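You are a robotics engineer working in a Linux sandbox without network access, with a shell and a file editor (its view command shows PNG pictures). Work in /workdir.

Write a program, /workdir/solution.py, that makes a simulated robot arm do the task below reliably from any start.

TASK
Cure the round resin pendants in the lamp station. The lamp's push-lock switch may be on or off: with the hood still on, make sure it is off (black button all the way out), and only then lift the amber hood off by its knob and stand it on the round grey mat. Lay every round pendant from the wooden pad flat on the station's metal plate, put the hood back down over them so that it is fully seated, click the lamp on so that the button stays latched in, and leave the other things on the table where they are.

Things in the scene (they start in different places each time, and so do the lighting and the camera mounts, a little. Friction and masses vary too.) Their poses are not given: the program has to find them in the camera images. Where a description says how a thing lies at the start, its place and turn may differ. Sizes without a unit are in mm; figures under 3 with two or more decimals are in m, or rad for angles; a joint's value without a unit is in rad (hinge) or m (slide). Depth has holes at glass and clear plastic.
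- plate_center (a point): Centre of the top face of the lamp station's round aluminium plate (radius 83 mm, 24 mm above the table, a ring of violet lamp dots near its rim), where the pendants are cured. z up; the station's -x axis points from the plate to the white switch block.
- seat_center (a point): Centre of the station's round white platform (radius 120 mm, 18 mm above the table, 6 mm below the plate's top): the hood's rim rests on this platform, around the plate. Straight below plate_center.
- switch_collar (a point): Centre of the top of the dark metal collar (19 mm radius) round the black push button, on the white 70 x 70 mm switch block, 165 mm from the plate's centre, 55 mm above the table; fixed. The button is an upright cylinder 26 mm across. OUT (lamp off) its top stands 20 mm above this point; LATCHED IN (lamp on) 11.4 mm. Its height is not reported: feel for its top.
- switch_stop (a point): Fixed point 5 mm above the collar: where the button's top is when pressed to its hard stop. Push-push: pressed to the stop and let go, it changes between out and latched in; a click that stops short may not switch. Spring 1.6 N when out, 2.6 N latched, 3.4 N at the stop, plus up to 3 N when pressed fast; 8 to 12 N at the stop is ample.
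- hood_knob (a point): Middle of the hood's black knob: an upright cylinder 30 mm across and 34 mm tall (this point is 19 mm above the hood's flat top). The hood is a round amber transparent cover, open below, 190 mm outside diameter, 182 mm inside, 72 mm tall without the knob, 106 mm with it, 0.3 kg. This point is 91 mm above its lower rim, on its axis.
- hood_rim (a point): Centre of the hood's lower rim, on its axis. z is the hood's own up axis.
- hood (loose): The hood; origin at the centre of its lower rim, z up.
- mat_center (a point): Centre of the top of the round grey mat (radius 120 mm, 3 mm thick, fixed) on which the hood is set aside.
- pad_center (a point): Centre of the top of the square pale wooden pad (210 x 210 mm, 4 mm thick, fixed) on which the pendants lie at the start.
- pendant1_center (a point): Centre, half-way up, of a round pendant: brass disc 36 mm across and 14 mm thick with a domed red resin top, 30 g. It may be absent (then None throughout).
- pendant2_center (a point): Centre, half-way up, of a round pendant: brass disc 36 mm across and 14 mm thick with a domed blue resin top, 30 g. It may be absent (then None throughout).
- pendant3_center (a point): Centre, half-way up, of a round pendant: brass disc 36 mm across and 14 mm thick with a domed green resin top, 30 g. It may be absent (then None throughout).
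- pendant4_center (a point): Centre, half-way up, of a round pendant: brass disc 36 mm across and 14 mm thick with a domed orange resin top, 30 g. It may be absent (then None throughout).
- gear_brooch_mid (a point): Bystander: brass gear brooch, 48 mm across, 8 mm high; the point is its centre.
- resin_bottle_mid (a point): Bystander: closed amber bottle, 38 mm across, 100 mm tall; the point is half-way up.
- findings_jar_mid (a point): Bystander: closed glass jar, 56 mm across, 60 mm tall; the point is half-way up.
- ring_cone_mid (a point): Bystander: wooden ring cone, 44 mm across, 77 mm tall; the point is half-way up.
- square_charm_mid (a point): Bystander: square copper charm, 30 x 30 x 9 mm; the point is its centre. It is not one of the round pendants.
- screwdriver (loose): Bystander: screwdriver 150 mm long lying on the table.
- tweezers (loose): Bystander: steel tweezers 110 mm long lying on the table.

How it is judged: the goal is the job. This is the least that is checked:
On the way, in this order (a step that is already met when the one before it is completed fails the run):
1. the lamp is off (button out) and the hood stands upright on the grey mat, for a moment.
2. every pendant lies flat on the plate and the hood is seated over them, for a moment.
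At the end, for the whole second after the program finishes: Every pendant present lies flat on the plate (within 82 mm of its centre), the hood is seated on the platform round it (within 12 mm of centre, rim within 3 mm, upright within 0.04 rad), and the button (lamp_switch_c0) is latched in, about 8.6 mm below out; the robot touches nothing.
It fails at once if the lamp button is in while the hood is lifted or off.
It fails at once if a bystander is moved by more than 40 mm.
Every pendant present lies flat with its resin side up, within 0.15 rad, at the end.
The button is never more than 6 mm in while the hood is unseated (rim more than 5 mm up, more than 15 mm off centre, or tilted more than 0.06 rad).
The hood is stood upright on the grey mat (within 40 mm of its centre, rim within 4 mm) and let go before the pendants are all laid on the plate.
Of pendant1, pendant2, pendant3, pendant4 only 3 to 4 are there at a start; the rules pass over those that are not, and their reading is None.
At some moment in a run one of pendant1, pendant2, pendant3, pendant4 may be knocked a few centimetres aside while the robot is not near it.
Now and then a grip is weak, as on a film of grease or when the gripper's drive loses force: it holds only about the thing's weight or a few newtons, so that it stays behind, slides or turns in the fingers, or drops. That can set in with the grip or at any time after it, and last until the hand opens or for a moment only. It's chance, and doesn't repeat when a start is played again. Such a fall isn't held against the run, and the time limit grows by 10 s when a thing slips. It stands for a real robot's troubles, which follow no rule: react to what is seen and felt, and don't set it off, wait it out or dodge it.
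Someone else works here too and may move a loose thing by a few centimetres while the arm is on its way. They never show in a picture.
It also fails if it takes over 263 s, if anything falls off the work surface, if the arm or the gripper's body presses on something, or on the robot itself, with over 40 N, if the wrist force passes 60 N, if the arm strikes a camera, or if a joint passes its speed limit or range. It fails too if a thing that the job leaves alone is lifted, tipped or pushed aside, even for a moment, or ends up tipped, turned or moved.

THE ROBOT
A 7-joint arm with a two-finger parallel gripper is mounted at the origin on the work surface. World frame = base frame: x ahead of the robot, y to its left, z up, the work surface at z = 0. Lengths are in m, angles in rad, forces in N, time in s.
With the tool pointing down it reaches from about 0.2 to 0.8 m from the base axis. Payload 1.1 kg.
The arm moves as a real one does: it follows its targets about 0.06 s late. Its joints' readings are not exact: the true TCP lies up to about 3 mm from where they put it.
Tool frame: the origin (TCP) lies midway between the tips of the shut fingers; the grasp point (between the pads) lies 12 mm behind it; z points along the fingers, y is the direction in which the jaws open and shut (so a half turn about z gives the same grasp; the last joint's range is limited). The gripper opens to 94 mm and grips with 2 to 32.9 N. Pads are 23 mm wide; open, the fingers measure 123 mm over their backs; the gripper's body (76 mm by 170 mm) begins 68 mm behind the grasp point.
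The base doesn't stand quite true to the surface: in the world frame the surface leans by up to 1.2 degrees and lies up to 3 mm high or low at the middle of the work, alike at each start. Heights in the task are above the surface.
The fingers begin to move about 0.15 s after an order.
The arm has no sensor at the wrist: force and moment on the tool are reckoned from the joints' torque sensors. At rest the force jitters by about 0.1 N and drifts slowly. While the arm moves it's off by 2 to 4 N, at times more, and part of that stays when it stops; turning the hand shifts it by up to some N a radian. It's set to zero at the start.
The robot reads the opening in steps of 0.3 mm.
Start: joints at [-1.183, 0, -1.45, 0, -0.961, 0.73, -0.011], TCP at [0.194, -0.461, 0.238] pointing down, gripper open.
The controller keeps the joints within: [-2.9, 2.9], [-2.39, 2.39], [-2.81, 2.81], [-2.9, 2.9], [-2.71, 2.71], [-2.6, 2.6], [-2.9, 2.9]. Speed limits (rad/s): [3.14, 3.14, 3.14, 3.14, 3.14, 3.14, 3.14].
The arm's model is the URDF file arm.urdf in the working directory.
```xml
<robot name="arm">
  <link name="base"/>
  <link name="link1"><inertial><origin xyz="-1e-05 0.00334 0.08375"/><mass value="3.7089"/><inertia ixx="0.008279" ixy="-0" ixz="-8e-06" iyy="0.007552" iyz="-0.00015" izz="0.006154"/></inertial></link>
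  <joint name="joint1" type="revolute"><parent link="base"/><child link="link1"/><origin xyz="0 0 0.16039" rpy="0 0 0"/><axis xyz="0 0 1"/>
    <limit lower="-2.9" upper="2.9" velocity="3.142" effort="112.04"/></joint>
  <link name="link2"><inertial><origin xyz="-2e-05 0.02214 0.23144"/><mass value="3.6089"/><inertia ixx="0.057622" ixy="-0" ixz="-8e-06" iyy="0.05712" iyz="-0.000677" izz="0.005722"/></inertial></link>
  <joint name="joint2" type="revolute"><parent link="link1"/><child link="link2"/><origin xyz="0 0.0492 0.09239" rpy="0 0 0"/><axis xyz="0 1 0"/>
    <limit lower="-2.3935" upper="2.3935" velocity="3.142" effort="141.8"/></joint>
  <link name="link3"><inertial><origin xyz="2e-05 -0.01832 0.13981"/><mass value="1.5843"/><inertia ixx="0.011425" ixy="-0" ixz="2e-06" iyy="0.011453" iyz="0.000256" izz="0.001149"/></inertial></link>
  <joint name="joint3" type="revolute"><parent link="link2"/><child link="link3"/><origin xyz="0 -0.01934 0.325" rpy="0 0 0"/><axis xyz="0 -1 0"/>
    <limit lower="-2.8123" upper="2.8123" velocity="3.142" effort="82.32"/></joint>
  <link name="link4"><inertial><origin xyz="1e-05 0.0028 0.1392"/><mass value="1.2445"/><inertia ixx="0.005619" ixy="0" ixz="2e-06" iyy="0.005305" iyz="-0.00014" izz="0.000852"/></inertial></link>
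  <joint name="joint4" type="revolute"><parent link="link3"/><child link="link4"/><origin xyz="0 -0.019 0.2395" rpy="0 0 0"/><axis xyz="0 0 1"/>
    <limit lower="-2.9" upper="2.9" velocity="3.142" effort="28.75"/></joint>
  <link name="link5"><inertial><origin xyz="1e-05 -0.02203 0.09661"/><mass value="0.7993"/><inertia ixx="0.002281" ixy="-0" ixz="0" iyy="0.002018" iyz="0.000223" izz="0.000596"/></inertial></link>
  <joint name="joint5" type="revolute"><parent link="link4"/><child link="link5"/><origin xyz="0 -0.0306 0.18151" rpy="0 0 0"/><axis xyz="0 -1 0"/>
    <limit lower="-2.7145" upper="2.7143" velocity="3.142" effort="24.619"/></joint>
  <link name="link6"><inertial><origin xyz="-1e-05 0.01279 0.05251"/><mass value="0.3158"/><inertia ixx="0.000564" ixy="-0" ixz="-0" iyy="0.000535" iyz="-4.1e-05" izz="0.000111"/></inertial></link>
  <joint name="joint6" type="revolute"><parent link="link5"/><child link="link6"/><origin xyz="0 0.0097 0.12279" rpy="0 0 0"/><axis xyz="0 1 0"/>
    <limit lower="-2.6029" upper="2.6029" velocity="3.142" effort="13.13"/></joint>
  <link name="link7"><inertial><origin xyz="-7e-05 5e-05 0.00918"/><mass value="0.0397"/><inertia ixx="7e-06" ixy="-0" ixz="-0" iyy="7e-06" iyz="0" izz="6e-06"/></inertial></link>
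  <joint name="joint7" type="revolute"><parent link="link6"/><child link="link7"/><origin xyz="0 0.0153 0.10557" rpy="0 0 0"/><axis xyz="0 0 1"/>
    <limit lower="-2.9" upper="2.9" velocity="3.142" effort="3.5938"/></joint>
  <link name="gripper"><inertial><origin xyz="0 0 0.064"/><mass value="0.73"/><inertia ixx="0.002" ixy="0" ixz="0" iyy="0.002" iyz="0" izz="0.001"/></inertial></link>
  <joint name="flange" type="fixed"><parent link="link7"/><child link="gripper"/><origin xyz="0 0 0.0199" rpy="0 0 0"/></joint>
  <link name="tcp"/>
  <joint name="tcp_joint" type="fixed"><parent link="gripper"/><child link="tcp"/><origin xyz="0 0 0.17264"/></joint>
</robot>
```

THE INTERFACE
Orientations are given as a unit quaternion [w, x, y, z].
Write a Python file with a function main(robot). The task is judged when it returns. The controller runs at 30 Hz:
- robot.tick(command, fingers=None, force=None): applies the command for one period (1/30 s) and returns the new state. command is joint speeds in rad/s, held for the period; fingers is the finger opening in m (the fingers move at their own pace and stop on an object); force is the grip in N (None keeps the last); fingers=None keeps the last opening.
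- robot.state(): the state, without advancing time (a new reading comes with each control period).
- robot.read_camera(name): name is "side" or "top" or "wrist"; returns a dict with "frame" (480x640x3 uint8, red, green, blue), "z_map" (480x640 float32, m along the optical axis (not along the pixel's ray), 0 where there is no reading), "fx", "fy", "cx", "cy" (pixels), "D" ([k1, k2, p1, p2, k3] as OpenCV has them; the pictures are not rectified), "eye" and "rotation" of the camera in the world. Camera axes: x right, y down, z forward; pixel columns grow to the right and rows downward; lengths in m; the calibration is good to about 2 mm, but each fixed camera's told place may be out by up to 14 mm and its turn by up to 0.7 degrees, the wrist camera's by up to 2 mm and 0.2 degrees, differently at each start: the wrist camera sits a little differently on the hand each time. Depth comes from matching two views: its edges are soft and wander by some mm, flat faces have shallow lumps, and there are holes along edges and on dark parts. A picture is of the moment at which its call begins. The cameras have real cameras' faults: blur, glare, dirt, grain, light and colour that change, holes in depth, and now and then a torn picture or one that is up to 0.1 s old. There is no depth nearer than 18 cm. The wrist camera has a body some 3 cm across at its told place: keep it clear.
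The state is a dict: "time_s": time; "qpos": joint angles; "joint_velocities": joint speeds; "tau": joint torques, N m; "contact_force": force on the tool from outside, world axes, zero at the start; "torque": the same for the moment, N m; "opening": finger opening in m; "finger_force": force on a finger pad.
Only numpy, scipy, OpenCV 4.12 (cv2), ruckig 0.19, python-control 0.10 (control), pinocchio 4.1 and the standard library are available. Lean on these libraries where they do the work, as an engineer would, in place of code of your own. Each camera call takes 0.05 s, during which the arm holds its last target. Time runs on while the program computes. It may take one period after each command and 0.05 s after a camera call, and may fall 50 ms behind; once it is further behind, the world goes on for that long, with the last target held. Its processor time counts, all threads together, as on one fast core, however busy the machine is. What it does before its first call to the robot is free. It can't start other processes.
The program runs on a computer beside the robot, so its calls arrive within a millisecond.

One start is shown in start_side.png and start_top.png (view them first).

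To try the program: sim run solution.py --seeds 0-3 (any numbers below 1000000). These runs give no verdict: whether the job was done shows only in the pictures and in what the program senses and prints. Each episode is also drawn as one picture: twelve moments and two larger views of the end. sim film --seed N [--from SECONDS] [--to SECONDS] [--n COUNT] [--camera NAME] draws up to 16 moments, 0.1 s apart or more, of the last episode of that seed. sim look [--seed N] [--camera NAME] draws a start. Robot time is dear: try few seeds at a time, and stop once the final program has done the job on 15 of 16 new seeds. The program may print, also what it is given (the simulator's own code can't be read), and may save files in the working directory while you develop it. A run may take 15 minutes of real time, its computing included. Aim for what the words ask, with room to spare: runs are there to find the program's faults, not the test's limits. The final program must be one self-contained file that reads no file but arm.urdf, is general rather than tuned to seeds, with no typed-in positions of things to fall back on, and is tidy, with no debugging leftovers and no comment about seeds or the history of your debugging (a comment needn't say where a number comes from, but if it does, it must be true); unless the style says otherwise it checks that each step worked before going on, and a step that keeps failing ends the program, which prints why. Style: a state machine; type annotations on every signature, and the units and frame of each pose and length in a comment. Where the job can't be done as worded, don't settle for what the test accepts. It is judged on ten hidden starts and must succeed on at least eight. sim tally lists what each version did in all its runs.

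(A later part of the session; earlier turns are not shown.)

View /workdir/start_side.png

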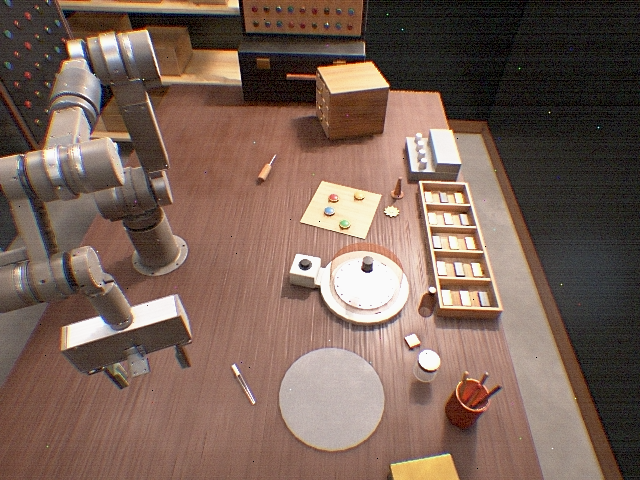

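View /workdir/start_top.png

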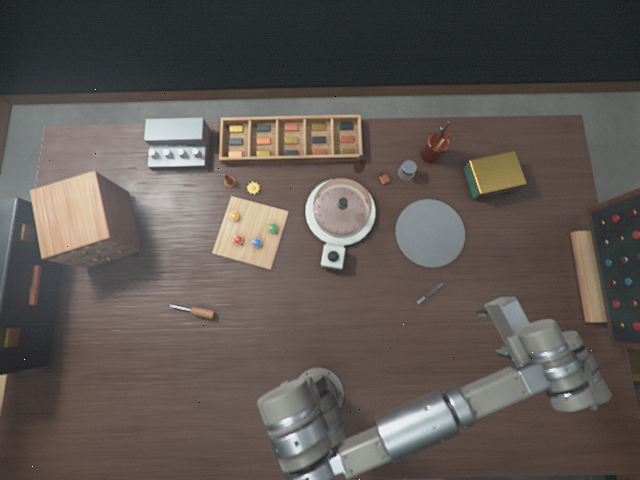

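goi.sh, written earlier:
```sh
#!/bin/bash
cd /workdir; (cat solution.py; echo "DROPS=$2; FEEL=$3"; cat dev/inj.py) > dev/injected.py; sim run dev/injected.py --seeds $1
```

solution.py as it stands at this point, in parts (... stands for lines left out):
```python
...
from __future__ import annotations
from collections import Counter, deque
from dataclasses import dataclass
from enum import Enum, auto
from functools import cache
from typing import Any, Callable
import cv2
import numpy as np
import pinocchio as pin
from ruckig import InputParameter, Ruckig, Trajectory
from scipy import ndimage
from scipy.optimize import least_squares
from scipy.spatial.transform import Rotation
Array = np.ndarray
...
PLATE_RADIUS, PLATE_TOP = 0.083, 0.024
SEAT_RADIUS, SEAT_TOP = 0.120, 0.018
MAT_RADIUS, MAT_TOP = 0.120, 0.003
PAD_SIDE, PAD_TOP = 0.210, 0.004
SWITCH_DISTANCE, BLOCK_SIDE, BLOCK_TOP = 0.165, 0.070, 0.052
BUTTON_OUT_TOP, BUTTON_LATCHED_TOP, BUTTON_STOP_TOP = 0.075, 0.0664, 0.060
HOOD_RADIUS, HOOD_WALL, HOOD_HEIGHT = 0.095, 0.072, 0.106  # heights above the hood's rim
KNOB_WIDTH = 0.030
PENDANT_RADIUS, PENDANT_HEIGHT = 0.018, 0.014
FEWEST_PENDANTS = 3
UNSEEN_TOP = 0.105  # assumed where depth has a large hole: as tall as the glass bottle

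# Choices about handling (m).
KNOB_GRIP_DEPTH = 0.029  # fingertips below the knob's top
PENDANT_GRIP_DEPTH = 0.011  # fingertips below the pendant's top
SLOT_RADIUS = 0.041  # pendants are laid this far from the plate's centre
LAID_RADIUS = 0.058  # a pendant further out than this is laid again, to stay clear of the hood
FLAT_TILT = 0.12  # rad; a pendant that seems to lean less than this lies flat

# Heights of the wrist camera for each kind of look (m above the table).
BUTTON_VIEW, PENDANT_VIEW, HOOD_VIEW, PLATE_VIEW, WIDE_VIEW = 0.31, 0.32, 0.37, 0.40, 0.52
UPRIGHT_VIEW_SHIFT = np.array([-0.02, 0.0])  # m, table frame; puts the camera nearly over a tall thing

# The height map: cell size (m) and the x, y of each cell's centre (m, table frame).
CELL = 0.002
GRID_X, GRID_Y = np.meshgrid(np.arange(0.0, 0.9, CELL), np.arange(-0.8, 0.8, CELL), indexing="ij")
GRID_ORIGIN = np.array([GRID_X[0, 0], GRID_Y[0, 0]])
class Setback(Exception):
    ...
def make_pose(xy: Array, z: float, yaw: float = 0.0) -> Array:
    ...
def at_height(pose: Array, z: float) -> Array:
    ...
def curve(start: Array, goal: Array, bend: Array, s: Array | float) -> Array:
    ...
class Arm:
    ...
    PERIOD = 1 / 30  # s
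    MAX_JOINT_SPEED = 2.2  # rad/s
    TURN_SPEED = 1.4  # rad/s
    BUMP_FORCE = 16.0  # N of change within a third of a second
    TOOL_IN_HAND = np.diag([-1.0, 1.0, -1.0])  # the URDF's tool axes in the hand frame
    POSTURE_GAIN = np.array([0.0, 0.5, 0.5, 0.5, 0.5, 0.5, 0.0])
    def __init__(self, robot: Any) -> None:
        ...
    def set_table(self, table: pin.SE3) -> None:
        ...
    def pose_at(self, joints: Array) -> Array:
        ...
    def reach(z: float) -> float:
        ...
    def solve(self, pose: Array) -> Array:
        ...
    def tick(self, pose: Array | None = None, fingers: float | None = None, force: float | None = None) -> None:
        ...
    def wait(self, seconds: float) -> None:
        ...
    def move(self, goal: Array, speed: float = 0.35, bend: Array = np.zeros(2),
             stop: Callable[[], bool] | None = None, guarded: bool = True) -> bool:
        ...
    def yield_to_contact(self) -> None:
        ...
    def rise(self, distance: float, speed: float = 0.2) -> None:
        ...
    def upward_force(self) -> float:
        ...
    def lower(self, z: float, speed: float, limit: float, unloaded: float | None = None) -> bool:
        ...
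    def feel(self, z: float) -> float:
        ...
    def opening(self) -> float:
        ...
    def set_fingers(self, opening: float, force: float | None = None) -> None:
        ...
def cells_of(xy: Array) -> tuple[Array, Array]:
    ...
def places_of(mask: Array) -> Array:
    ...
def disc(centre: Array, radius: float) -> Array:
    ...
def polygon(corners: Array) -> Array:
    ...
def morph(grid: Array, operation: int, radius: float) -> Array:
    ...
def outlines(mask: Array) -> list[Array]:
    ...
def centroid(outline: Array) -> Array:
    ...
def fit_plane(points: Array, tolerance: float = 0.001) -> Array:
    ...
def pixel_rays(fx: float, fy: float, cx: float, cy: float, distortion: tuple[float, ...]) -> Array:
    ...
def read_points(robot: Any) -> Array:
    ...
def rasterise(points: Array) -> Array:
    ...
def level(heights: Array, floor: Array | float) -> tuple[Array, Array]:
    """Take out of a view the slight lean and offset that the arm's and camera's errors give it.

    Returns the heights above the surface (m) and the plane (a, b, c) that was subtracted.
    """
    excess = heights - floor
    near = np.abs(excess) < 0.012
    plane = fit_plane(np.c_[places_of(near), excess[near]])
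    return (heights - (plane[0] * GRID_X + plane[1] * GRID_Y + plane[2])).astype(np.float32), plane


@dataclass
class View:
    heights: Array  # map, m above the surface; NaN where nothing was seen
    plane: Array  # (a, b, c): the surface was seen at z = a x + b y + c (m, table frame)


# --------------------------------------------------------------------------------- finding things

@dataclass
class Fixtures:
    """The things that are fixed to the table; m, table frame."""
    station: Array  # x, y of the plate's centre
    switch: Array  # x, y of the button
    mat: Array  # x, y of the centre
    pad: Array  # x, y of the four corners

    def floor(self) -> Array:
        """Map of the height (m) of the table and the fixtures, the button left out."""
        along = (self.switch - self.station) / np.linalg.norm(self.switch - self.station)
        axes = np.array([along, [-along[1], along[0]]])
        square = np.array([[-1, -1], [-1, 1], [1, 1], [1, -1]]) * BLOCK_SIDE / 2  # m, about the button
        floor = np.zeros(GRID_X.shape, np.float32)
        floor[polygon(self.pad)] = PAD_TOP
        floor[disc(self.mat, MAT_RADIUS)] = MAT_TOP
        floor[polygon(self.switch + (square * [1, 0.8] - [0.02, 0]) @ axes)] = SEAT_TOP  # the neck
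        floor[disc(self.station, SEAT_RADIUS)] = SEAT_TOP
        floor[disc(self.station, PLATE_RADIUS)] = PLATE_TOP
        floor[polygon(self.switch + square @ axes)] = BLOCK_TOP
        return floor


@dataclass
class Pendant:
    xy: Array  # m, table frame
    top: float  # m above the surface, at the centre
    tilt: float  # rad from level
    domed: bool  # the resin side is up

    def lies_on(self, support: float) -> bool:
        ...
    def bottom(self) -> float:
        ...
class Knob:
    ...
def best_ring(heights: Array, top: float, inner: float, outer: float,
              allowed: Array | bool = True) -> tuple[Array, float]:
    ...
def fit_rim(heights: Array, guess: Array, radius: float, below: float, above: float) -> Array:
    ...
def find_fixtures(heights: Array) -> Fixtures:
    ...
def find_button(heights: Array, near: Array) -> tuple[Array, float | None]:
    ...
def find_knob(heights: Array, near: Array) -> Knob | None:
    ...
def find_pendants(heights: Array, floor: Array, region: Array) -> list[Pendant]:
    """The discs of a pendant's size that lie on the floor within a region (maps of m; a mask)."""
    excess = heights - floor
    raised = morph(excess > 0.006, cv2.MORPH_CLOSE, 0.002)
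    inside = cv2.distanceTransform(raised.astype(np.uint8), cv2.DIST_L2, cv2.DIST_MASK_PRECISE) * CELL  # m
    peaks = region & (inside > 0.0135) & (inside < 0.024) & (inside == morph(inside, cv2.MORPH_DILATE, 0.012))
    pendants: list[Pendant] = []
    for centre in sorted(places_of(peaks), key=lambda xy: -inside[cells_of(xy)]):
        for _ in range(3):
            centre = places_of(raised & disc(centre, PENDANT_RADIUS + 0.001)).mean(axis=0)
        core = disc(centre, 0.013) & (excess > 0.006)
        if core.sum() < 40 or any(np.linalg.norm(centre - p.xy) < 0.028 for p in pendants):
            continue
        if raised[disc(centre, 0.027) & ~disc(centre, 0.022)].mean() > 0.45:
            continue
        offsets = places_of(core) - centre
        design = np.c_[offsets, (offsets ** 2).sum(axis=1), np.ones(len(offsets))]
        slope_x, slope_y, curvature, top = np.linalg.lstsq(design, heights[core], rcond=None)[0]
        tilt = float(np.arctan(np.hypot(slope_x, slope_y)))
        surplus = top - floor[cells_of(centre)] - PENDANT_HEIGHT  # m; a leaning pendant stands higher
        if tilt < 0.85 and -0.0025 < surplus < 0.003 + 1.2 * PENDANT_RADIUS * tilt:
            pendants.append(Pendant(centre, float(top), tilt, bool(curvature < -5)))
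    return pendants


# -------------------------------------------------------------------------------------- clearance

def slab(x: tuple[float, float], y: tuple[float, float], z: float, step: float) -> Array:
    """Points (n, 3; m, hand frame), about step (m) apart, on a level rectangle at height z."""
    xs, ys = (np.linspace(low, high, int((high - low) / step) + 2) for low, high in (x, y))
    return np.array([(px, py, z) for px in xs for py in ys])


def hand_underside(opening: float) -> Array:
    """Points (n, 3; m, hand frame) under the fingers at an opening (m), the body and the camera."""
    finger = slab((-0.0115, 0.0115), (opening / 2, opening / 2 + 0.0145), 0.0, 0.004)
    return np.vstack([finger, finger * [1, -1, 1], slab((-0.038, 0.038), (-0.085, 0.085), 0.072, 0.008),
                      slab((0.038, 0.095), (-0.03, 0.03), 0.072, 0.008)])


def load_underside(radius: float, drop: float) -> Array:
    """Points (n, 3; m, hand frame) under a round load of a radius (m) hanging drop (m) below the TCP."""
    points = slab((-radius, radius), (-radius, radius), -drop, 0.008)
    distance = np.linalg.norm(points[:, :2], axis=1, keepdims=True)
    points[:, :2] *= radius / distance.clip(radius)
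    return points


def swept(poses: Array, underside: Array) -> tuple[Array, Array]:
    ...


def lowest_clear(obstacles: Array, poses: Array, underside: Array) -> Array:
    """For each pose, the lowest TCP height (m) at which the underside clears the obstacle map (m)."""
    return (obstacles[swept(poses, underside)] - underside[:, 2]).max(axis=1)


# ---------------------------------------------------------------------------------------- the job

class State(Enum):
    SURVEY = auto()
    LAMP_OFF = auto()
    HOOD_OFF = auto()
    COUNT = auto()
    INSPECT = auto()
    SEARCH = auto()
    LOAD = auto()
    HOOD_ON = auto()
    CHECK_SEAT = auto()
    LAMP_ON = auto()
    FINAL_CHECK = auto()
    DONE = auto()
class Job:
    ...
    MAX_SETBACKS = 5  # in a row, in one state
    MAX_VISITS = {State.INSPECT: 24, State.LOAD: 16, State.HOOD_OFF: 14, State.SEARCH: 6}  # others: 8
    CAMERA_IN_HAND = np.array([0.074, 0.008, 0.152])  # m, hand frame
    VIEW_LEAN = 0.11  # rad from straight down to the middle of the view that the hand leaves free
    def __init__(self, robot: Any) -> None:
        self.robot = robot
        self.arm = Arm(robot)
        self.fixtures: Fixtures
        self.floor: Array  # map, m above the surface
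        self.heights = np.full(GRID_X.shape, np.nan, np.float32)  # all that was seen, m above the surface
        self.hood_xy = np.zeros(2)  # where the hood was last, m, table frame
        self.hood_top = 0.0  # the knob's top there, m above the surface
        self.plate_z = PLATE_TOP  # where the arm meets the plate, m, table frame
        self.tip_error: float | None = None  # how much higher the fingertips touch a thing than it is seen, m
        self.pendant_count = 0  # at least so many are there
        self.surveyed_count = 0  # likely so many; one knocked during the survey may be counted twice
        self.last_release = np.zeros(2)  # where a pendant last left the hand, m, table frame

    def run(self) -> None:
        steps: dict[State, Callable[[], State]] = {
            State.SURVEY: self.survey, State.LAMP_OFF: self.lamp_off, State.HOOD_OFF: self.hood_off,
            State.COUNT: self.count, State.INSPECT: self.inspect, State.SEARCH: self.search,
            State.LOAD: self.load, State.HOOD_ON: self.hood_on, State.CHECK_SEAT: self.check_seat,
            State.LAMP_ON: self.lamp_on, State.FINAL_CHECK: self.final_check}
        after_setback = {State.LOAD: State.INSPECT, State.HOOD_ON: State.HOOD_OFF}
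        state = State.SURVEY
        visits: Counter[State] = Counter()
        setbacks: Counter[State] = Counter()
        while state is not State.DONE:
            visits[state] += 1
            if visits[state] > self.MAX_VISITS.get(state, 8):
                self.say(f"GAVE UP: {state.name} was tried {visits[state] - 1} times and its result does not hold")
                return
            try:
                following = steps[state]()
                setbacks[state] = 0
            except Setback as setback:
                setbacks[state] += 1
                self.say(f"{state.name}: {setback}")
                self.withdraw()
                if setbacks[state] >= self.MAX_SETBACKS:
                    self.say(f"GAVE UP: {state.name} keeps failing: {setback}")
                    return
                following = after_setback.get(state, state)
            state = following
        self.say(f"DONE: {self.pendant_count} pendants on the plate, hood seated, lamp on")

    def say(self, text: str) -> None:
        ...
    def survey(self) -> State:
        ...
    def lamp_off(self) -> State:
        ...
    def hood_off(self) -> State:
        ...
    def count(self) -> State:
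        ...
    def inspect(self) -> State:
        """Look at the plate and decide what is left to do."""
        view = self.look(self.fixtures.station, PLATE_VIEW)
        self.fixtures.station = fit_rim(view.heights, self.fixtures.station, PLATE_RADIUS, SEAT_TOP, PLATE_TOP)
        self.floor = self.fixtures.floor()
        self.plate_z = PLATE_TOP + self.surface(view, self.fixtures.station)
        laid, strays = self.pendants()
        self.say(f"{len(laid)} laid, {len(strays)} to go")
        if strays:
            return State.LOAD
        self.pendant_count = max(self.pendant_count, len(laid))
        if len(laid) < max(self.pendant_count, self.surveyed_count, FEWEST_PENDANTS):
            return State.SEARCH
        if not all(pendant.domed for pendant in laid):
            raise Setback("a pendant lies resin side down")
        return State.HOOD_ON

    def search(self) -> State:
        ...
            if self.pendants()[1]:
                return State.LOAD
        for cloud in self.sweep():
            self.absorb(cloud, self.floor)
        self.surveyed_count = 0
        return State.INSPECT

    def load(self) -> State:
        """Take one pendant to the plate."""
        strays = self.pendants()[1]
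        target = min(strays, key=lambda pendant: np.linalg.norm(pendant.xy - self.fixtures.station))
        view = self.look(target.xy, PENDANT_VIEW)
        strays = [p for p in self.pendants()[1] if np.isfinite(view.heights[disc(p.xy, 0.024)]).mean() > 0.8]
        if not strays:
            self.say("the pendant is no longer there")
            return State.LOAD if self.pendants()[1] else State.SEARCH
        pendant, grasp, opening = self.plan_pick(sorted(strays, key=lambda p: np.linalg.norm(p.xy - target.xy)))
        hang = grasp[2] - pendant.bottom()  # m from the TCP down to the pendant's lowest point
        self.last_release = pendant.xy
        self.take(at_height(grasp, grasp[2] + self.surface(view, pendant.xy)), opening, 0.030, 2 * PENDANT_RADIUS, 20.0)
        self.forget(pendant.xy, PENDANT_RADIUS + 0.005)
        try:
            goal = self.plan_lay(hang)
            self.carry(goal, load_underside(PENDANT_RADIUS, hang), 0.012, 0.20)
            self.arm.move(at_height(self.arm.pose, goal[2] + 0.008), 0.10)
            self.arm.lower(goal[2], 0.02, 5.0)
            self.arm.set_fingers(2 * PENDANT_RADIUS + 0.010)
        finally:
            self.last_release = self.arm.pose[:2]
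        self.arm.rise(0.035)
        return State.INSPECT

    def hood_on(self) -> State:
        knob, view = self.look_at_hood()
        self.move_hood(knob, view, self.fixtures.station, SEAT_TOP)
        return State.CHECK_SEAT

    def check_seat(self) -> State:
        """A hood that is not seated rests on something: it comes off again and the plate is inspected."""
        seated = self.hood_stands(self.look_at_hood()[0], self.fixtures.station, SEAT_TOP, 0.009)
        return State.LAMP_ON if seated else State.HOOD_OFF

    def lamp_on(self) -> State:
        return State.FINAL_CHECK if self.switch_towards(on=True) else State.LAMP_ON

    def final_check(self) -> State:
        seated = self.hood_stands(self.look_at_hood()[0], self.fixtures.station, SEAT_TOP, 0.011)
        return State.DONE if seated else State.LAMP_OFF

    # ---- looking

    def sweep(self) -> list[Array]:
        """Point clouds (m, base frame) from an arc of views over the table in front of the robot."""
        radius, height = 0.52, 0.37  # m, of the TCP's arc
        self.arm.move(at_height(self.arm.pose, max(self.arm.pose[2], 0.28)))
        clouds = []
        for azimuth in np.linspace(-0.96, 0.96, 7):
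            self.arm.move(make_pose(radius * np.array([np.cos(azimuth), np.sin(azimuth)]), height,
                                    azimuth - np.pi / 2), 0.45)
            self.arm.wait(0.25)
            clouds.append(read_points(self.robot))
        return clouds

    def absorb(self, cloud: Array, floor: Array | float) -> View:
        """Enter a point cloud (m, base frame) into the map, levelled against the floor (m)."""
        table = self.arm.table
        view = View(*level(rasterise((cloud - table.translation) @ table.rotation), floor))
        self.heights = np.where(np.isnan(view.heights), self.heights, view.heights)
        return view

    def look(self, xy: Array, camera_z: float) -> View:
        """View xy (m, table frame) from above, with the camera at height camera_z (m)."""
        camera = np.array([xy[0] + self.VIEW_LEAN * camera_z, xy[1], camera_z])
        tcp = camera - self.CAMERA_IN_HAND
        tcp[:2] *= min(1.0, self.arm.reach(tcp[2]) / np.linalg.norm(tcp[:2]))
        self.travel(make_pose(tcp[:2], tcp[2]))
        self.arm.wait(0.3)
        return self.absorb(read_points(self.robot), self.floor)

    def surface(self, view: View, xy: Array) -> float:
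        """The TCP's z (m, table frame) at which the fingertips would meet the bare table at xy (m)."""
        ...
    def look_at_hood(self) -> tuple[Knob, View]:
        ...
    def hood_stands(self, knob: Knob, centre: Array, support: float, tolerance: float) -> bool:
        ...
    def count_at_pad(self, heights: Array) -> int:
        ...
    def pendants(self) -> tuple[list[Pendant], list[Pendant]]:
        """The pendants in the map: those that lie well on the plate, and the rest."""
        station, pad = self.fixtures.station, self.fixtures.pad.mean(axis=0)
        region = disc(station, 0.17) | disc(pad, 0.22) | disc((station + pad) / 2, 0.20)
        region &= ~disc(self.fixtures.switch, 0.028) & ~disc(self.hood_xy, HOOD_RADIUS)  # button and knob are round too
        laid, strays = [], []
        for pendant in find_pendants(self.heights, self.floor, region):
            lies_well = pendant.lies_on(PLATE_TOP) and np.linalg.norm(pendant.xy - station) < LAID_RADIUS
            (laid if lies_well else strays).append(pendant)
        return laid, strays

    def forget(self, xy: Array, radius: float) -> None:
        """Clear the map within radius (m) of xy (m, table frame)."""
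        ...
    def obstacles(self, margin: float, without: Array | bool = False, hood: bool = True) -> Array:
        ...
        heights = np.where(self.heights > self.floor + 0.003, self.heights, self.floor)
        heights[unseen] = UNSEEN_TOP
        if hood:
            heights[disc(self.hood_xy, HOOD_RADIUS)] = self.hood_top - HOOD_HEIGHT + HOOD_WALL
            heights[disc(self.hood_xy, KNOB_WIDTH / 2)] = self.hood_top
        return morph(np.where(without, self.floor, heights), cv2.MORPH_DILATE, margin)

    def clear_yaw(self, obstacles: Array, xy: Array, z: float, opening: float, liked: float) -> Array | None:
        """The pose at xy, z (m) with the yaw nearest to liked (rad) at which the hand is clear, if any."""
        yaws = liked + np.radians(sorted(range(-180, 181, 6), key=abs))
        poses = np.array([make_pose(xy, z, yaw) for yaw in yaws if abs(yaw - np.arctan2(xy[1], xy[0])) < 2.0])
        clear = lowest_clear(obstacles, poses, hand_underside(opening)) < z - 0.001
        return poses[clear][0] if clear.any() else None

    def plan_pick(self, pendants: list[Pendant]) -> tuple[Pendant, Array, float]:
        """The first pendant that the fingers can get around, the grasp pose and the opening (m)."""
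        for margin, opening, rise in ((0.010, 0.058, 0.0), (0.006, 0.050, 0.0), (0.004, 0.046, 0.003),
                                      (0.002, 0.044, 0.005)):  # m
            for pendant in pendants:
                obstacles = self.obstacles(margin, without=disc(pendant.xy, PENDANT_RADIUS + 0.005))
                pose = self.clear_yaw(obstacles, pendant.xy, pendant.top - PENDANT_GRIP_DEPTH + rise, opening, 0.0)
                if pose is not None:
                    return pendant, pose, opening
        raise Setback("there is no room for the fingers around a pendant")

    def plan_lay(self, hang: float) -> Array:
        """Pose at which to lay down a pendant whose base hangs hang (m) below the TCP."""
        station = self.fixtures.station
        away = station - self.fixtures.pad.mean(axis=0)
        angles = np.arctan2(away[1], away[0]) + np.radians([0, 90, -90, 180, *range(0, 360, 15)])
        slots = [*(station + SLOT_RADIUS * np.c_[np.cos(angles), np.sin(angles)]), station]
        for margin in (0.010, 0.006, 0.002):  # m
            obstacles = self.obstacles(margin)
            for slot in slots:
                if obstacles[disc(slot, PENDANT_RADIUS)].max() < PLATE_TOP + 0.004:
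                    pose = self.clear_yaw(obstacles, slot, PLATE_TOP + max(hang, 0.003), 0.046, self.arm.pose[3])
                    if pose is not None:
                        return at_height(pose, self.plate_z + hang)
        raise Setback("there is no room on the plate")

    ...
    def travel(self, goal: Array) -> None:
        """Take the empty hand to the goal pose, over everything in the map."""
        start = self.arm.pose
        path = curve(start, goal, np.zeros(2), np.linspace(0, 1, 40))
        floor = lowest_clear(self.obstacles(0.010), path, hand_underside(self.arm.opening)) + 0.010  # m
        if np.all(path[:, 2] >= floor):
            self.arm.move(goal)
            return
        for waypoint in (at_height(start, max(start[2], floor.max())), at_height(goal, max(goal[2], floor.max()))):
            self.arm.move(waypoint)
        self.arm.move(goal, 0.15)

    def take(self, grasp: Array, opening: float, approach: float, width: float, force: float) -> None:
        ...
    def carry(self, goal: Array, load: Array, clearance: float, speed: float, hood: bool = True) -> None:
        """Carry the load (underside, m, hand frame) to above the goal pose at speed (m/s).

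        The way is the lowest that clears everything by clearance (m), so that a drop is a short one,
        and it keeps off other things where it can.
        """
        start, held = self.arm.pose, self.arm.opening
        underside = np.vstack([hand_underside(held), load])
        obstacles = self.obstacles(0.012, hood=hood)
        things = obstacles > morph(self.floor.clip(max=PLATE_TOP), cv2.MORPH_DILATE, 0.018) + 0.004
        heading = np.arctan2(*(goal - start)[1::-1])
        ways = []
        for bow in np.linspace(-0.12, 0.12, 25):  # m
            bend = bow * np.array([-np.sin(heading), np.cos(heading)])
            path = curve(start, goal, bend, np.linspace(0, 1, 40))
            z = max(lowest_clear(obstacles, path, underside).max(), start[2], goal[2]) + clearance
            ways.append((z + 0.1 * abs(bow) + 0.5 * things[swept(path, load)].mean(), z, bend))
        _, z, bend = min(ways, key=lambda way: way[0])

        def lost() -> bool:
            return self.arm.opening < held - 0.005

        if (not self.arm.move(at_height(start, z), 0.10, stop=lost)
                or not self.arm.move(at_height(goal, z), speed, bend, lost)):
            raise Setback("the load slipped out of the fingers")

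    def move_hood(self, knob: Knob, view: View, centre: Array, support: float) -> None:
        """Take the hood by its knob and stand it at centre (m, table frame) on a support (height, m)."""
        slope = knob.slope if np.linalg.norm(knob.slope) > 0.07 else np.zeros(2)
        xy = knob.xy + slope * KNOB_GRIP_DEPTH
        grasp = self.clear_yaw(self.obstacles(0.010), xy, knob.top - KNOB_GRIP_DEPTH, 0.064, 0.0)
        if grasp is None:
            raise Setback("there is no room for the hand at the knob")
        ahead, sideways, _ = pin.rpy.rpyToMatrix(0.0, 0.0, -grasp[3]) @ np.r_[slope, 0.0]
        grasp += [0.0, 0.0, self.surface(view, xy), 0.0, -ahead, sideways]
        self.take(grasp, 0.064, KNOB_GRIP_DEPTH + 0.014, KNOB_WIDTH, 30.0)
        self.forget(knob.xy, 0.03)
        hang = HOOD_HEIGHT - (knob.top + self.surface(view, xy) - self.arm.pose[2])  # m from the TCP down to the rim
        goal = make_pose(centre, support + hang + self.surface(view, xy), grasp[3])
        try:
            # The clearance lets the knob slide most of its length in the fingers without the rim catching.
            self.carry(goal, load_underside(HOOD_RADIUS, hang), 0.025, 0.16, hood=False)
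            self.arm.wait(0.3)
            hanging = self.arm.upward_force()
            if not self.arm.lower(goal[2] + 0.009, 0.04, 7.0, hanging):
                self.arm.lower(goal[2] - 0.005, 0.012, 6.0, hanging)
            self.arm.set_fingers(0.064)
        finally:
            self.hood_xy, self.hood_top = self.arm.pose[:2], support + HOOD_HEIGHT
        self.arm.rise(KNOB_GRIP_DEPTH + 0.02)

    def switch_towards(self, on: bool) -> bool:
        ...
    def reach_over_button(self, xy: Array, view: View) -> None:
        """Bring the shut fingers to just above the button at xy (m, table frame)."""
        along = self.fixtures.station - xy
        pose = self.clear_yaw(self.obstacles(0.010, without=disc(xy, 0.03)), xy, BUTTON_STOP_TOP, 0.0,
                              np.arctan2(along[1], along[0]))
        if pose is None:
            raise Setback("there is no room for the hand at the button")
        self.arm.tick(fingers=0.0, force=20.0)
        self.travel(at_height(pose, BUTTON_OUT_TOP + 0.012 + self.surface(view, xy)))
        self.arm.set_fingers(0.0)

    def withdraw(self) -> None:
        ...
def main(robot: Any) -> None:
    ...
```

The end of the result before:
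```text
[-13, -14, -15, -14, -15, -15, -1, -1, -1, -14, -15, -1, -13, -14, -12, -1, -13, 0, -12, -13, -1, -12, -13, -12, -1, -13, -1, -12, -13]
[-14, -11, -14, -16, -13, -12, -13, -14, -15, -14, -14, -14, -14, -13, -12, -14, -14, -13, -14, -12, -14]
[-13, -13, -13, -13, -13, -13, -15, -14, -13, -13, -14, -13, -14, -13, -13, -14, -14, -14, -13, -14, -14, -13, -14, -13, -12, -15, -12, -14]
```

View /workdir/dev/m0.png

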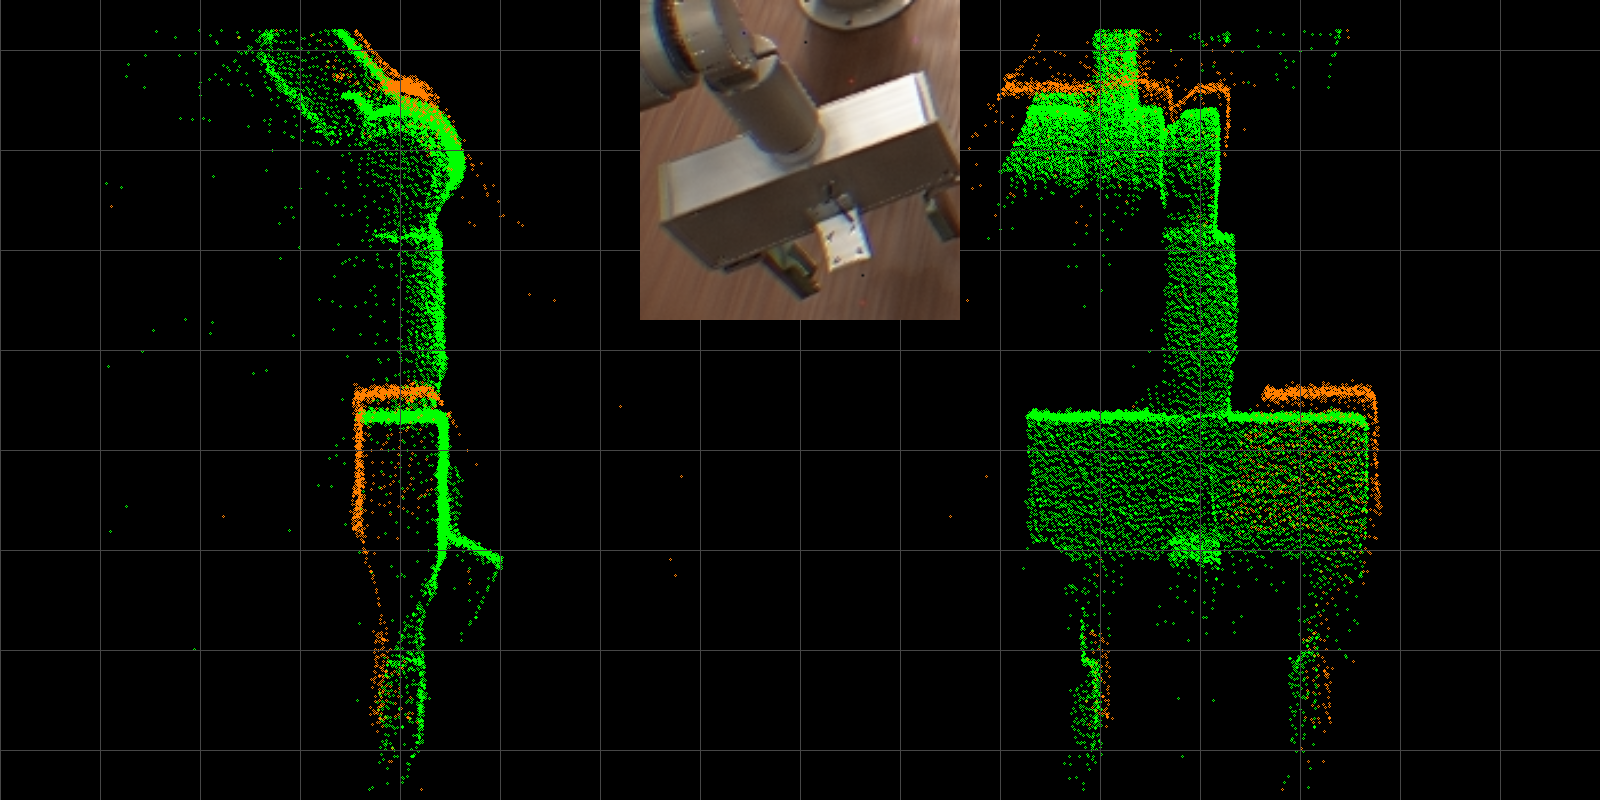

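```bash
cd /workdir; python3 - <<'E'
s=open('solution.py').read()
def rep(a,b):
    global s
    assert s.count(a)==1,(s.count(a),a); s=s.replace(a,b)
rep('''    top: float  # m above the surface, at the centre
    tilt: float  # rad from level
    domed: bool  # the resin side is up
''','''    top: float  # centre of the upper face, m above the surface
    tilt: float  # rad from level
    domed: bool  # the resin side is up
    axis: float | None = None  # if it stands on its rim: the heading of its axis, rad, table frame
''')
rep('curvature < -5','curvature < -6.5')
rep('''    """The discs of a pendant's size that lie on the floor within a region (maps of m; a mask)."""''','''    """The discs of a pendant's size that lie or lean on the floor (maps, m) within a region (mask)."""''')
rep('''    return pendants

''','''    return pendants


def find_standing_pendants(heights: Array, floor: Array, region: Array) -> list[Pendant]:
    """The discs of a pendant's size that stand on their rim on the floor (maps, m) within a region (mask)."""
    pendants = []
    for outline in outlines(morph(heights - floor > 0.022, cv2.MORPH_OPEN, 0.002)):
        thickness, length = sorted(cv2.minAreaRect(outline)[1])  # m
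        if not (0.003 < thickness < 0.018 and 0.024 < length < 0.040):
            continue
        centre = centroid(outline)
        base = float(floor[cells_of(centre)])  # m
        if region[cells_of(centre)] and abs(np.nanmax(heights[disc(centre, 0.02)]) - base - 2 * PENDANT_RADIUS) < 0.003:
            moments = cv2.moments(outline * 1000)
            axis = (np.arctan2(2 * moments["mu11"], moments["mu20"] - moments["mu02"]) + np.pi) / 2
            pendants.append(Pendant(centre, base + PENDANT_RADIUS, np.pi / 2, False, float(axis)))
    return pendants

''')
a=s.index('def hand_underside'); b=s.index('def load_underside')
s=s[:a]+'''def hand_underside(opening: float) -> Array:
    """Points (n, 3; m, hand frame) under the fingers at an opening (m), the body, the camera and the wrist."""
    finger = slab((-0.0115, 0.0115), (opening / 2, opening / 2 + 0.0145), 0.0, 0.004)
    body = [slab((-0.038, 0.038), (-0.085, 0.085), z, 0.008) for z in (0.072, 0.125)]
    bracket = slab((0.038, 0.056), (-0.02, 0.02), 0.080, 0.008)
    camera = slab((0.056, 0.094), (-0.02, 0.03), 0.130, 0.008)
    wrist = slab((-0.05, 0.05), (-0.1, 0.1), 0.250, 0.016)
    return np.vstack([finger, finger * [1, -1, 1], *body, bracket, camera, wrist])


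'''+s[b:]
a=s.index('def swept'); b=s.index('# ---------------------------------------------------------------------------------------- the job')
s=s[:a]+'''def swept(poses: Array, underside: Array) -> Array:
    """Where the points of an underside (m, hand frame) are at each pose: (poses, points, 3; m, table frame)."""
    return underside @ Rotation.from_euler("ZYX", poses[:, 3:]).inv().as_matrix() + poses[:, None, :3]


def headroom(obstacles: Array, poses: Array, underside: Array) -> Array:
    """For each pose, how far (m) the underside (m, hand frame) is above the obstacle map (m)."""
    points = swept(poses, underside)
    return (points[..., 2] - obstacles[cells_of(points[..., :2])]).min(axis=1)


'''+s[b:]
rep('''    def clear_yaw(self, obstacles: Array, xy: Array, z: float, opening: float, liked: float) -> Array | None:
        """The pose at xy, z (m) with the yaw nearest to liked (rad) at which the hand is clear, if any."""
        yaws = liked + np.radians(sorted(range(-180, 181, 6), key=abs))
        poses = np.array([make_pose(xy, z, yaw) for yaw in yaws if abs(yaw - np.arctan2(xy[1], xy[0])) < 2.0])
        clear = lowest_clear(obstacles, poses, hand_underside(opening)) < z - 0.001
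        return poses[clear][0] if clear.any() else None

''','')
rep('''# ---------------------------------------------------------------------------------------- the job''','''def yaws_near(xy: Array, liked: float, axis: float | None = None) -> list[float]:
    """Yaws (rad) that the wrist allows at xy (m, table frame), nearest to liked first; along axis if given."""
    yaws = liked + np.radians(np.arange(-180, 181, 6)) if axis is None else axis + np.pi * np.arange(-2, 3)
    return sorted(yaws[np.abs(yaws - np.arctan2(xy[1], xy[0])) < 2.0], key=lambda yaw: abs(yaw - liked))


def clear_pose(obstacles: Array, xy: Array, z: float, opening: float, liked: float,
               axis: float | None = None) -> Array | None:
    """The pose at xy, z (m, table frame) where the hand at an opening (m) is clear; yaws as in yaws_near."""
    poses = np.array([make_pose(xy, z, yaw) for yaw in yaws_near(xy, liked, axis)])
    clear = headroom(obstacles, poses, hand_underside(opening)) > 0.001
    return poses[clear][0] if clear.any() else None


def leaning_pose(centre: Array, offset: Array, yaw: float, pitch: float) -> Array:
    """The pose with this yaw and pitch (rad) that puts offset (m, hand frame) at centre (m, table frame)."""
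    return np.r_[centre - pin.rpy.rpyToMatrix(0.0, pitch, yaw) @ offset, yaw, pitch, 0.0]


# ---------------------------------------------------------------------------------------- the job''')
s=s.replace('self.clear_yaw(','clear_pose(')
rep('''                pose = clear_pose(obstacles, pendant.xy, pendant.top - PENDANT_GRIP_DEPTH + rise, opening, 0.0)
''','''                pose = clear_pose(obstacles, pendant.xy, pendant.top - PENDANT_GRIP_DEPTH + rise, opening, 0.0,
                                  pendant.axis)
''')
rep('''                              np.arctan2(along[1], along[0]))''','''                          np.arctan2(along[1], along[0]))''')
rep('''        floor = lowest_clear(self.obstacles(0.010), path, hand_underside(self.arm.opening)) + 0.010  # m
        if np.all(path[:, 2] >= floor):
            self.arm.move(goal)
            return
        for waypoint in (at_height(start, max(start[2], floor.max())), at_height(goal, max(goal[2], floor.max()))):
''','''        room = headroom(self.obstacles(0.010), path, hand_underside(self.arm.opening)) - 0.010  # m
        if room.min() >= 0:
            self.arm.move(goal)
            return
        z = (path[:, 2] - room).max()  # m
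        for waypoint in (at_height(start, max(start[2], z)), at_height(goal, max(goal[2], z))):
''')
rep('''            path = curve(start, goal, bend, np.linspace(0, 1, 40))
            z = max(lowest_clear(obstacles, path, underside).max(), start[2], goal[2]) + clearance
            ways.append((z + 0.1 * abs(bow) + 0.5 * things[swept(path, load)].mean(), z, bend))
''','''            path = curve(start, goal, bend, np.linspace(0, 1, 40))
            z = max((path[:, 2] - headroom(obstacles, path, underside)).max(), start[2], goal[2]) + clearance  # m
            over_things = things[cells_of(swept(path, load)[..., :2])].mean()
            ways.append((z + 0.1 * abs(bow) + 0.5 * over_things, z, bend))
''')
rep('''    LOAD = auto()
''','''    LOAD = auto()
    TURN_OVER = auto()
''')
rep('''            State.LOAD: self.load, State.HOOD_ON: self.hood_on, State.CHECK_SEAT: self.check_seat,
            State.LAMP_ON: self.lamp_on, State.FINAL_CHECK: self.final_check}''','''            State.LOAD: self.load, State.TURN_OVER: self.turn_over, State.HOOD_ON: self.hood_on,
            State.CHECK_SEAT: self.check_seat, State.LAMP_ON: self.lamp_on, State.FINAL_CHECK: self.final_check}''')
rep('''        if not all(pendant.domed for pendant in laid):
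            raise Setback("a pendant lies resin side down")
''','')
a=s.index('    def load(self)'); b=s.index('    def hood_on')
s=s[:a]+'''    def load(self) -> State:
        """Take one pendant to the plate; those that are not resin side up go last, and by way of the pad."""
        def due() -> list[Pendant]:
            strays = self.pendants()[1]
            return [pendant for pendant in strays if pendant.domed] or strays

        if not due():
            return State.SEARCH
        target = min(due(), key=lambda pendant: np.linalg.norm(pendant.xy - self.fixtures.station))
        view = self.look(target.xy, PENDANT_VIEW)
        in_view = [pendant for pendant in due() if np.isfinite(view.heights[disc(pendant.xy, 0.024)]).mean() > 0.7]
        if not in_view:
            self.say("the pendant is not as it was last seen")
            return State.LOAD
        pendant, grasp, opening = self.plan_pick(sorted(in_view, key=lambda p: np.linalg.norm(p.xy - target.xy)))
        hang = grasp[2] - pendant.bottom()  # m from the TCP down to the pendant's lowest point
        surface = self.surface(view, pendant.xy)  # m, table frame
        self.last_release = pendant.xy
        self.take(at_height(grasp, grasp[2] + surface), opening, 0.030, 2 * PENDANT_RADIUS, PENDANT_GRIP)
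        self.forget(pendant.xy, PENDANT_RADIUS + 0.005)
        try:
            goal = (self.plan_lay(hang) if pendant.domed
                    else make_pose(self.fixtures.pad.mean(axis=0), PAD_TOP + hang + surface, grasp[3]))
            self.carry(goal, load_underside(PENDANT_RADIUS, hang), 0.012, 0.20)
            self.arm.move(at_height(self.arm.pose, goal[2] + 0.008), 0.10)
            self.arm.lower(goal[2], 0.02, 5.0)
            self.arm.set_fingers(2 * PENDANT_RADIUS + 0.010)
        finally:
            self.last_release = self.arm.pose[:2]
        self.arm.rise(0.040)
        return State.INSPECT if pendant.domed else State.TURN_OVER

    def turn_over(self) -> State:
        """Bring the pendant on the pad a quarter turn nearer to lying resin side up.

        One that lies face down is gripped aslant and stood on its rim. One that stands is gripped
        from above and leant the same way until it topples.
        """
        view = self.look(self.last_release, PENDANT_VIEW)
        pendant = min(self.pendants()[1], key=lambda p: np.linalg.norm(p.xy - self.last_release), default=None)
        if pendant is None or pendant.domed or np.linalg.norm(pendant.xy - self.last_release) > 0.06:
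            return State.LOAD
        self.say(f"turning a pendant that {'lies face down' if pendant.axis is None else 'stands on its rim'}")
        # The pendant's centre in the hand frame (m), its height over its base (m), the hand's two pitches (rad).
        offset, height, pitches = ((np.array([0.0055, 0.0, 0.0015]), PENDANT_HEIGHT / 2, (0.70, -0.87))
                                   if pendant.axis is None else (np.array([0.0, 0.0, 0.009]), PENDANT_RADIUS, (0.0, -0.75)))
        obstacles = self.obstacles(0.012, without=disc(pendant.xy, PENDANT_RADIUS + 0.007))
        aloft = np.r_[pendant.xy, pendant.bottom() + PENDANT_RADIUS + 0.006]  # its centre, m above the surface
        for yaw in yaws_near(pendant.xy, self.turn_yaw, pendant.axis):
            swing = np.array([leaning_pose(aloft, offset, yaw, pitch) for pitch in np.linspace(*pitches, 8)])
            if headroom(obstacles, swing, hand_underside(0.054)).min() > 0.005:
                break
        else:
            raise Setback("there is no room to turn a pendant over")
        self.turn_yaw = yaw
        base = pendant.bottom() + self.surface(view, pendant.xy)  # m, table frame
        grasp = leaning_pose(np.r_[pendant.xy, base + height], offset, yaw, pitches[0])
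        release = leaning_pose(np.r_[pendant.xy, base + PENDANT_RADIUS], offset, yaw, pitches[1])
        self.take(grasp, 0.054, 0.035, 2 * PENDANT_RADIUS, PENDANT_GRIP)
        self.forget(pendant.xy, PENDANT_RADIUS + 0.005)
        self.last_release = pendant.xy
        self.arm.rise(0.020, 0.10)
        self.arm.move(at_height(release, release[2] + 0.012))
        self.arm.lower(release[2] - 0.001, 0.015, 4.0)
        self.arm.set_fingers(0.054)
        self.arm.rise(0.050, 0.10)
        return State.TURN_OVER

'''+s[b:]
rep('''        self.last_release = np.zeros(2)  #''','''        self.turn_yaw = 0.0  # of the last quarter turn, so that the next goes the same way; rad, table frame
        self.last_release = np.zeros(2)  #''')
rep('''        for pendant in find_pendants(self.heights, self.floor, region):
            lies_well = pendant.lies_on(PLATE_TOP) and np.linalg.norm(pendant.xy - station) < LAID_RADIUS
            (laid if lies_well else strays).append(pendant)
        return laid, strays
''','''        for pendant in find_pendants(self.heights, self.floor, region):
            lies_well = (pendant.domed and pendant.lies_on(PLATE_TOP)
                         and np.linalg.norm(pendant.xy - station) < LAID_RADIUS)
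            (laid if lies_well else strays).append(pendant)
            region &= ~disc(pendant.xy, PENDANT_RADIUS + 0.004)
        return laid, strays + find_standing_pendants(self.heights, self.floor, region)
''')
rep('KNOB_WIDTH, 30.0)','KNOB_WIDTH, KNOB_GRIP)')
rep('''FLAT_TILT =''','''PENDANT_GRIP, KNOB_GRIP = 20.0, 30.0  # N
FLAT_TILT =''')
rep('# Choices about handling (m).','# Choices about handling (lengths in m).')
open('solution.py','w').write(s)
E
pyflakes solution.py; dev/goi.sh 6 "[('p',.150)]" "False; RIM=.079"
```

```text
seed 6: ran (141.57 s, 1.17 s of it while the program computed)
  peaks (forces smoothed over 0.04 s; joint_speed as a share of its limit): {'wrist_N': 9.08, 'joint_speed': 0.71}; upsets: ['pendant1 knocked at 19.1 s']
  printed:
    [ 10.8 s] station [ 0.57  -0.047], switch [ 0.409 -0.082], mat [0.501 0.432], pad [ 0.44  -0.312]
    [ 17.3 s] button top at 65.7 mm: the lamp is on
    [ 22.2 s] button top at 74.9 mm: the lamp is off
    [ 23.7 s] hood [  70.3 -479.6] mm off centre, 14.6 mm up, slope [-0.003  0.004]
    [ 35.5 s] hood [-1.3 -1.2] mm off centre, -0.3 mm up, slope [-0.001  0.005]
    [ 38.6 s] 3 pendants seen on the pad, 3 in the survey
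    [ 40.5 s] 0 laid, 3 to go
    [ 50.7 s] 1 laid, 2 to go
    [ 56.5 s] INJECT p 0.15
    [ 56.9 s] LOAD: the load slipped out of the fingers
    [ 59.1 s] 1 laid, 1 to go
    [ 70.2 s] 2 laid, 0 to go
    [ 81.6 s] turning a pendant that lies face down
    [ 90.3 s] turning a pendant that stands on its rim
    [102.3 s] LOAD: the load slipped out of the fingers
    [105.0 s] 2 laid, 0 to go
    [116.9 s] 3 laid, 0 to go
    [131.3 s] hood [ 1.3 -1.1] mm off centre, -0.4 mm up, slope [-0.     0.001]
    [132.8 s] button top at 74.8 mm: the lamp is off
    [138.2 s] button top at 65.7 mm: the lamp is on
    [139.7 s] hood [ 1.9 -0.8] mm off centre, -0.3 mm up, slope [-0.009  0.   ]
    [139.7 s] DONE: 3 pendants on the plate, hood seated, lamp on
    dev/r_13053.pkl
seed 6 drawn, picture: /workdir/pics/film_14_6.png
1 run
```

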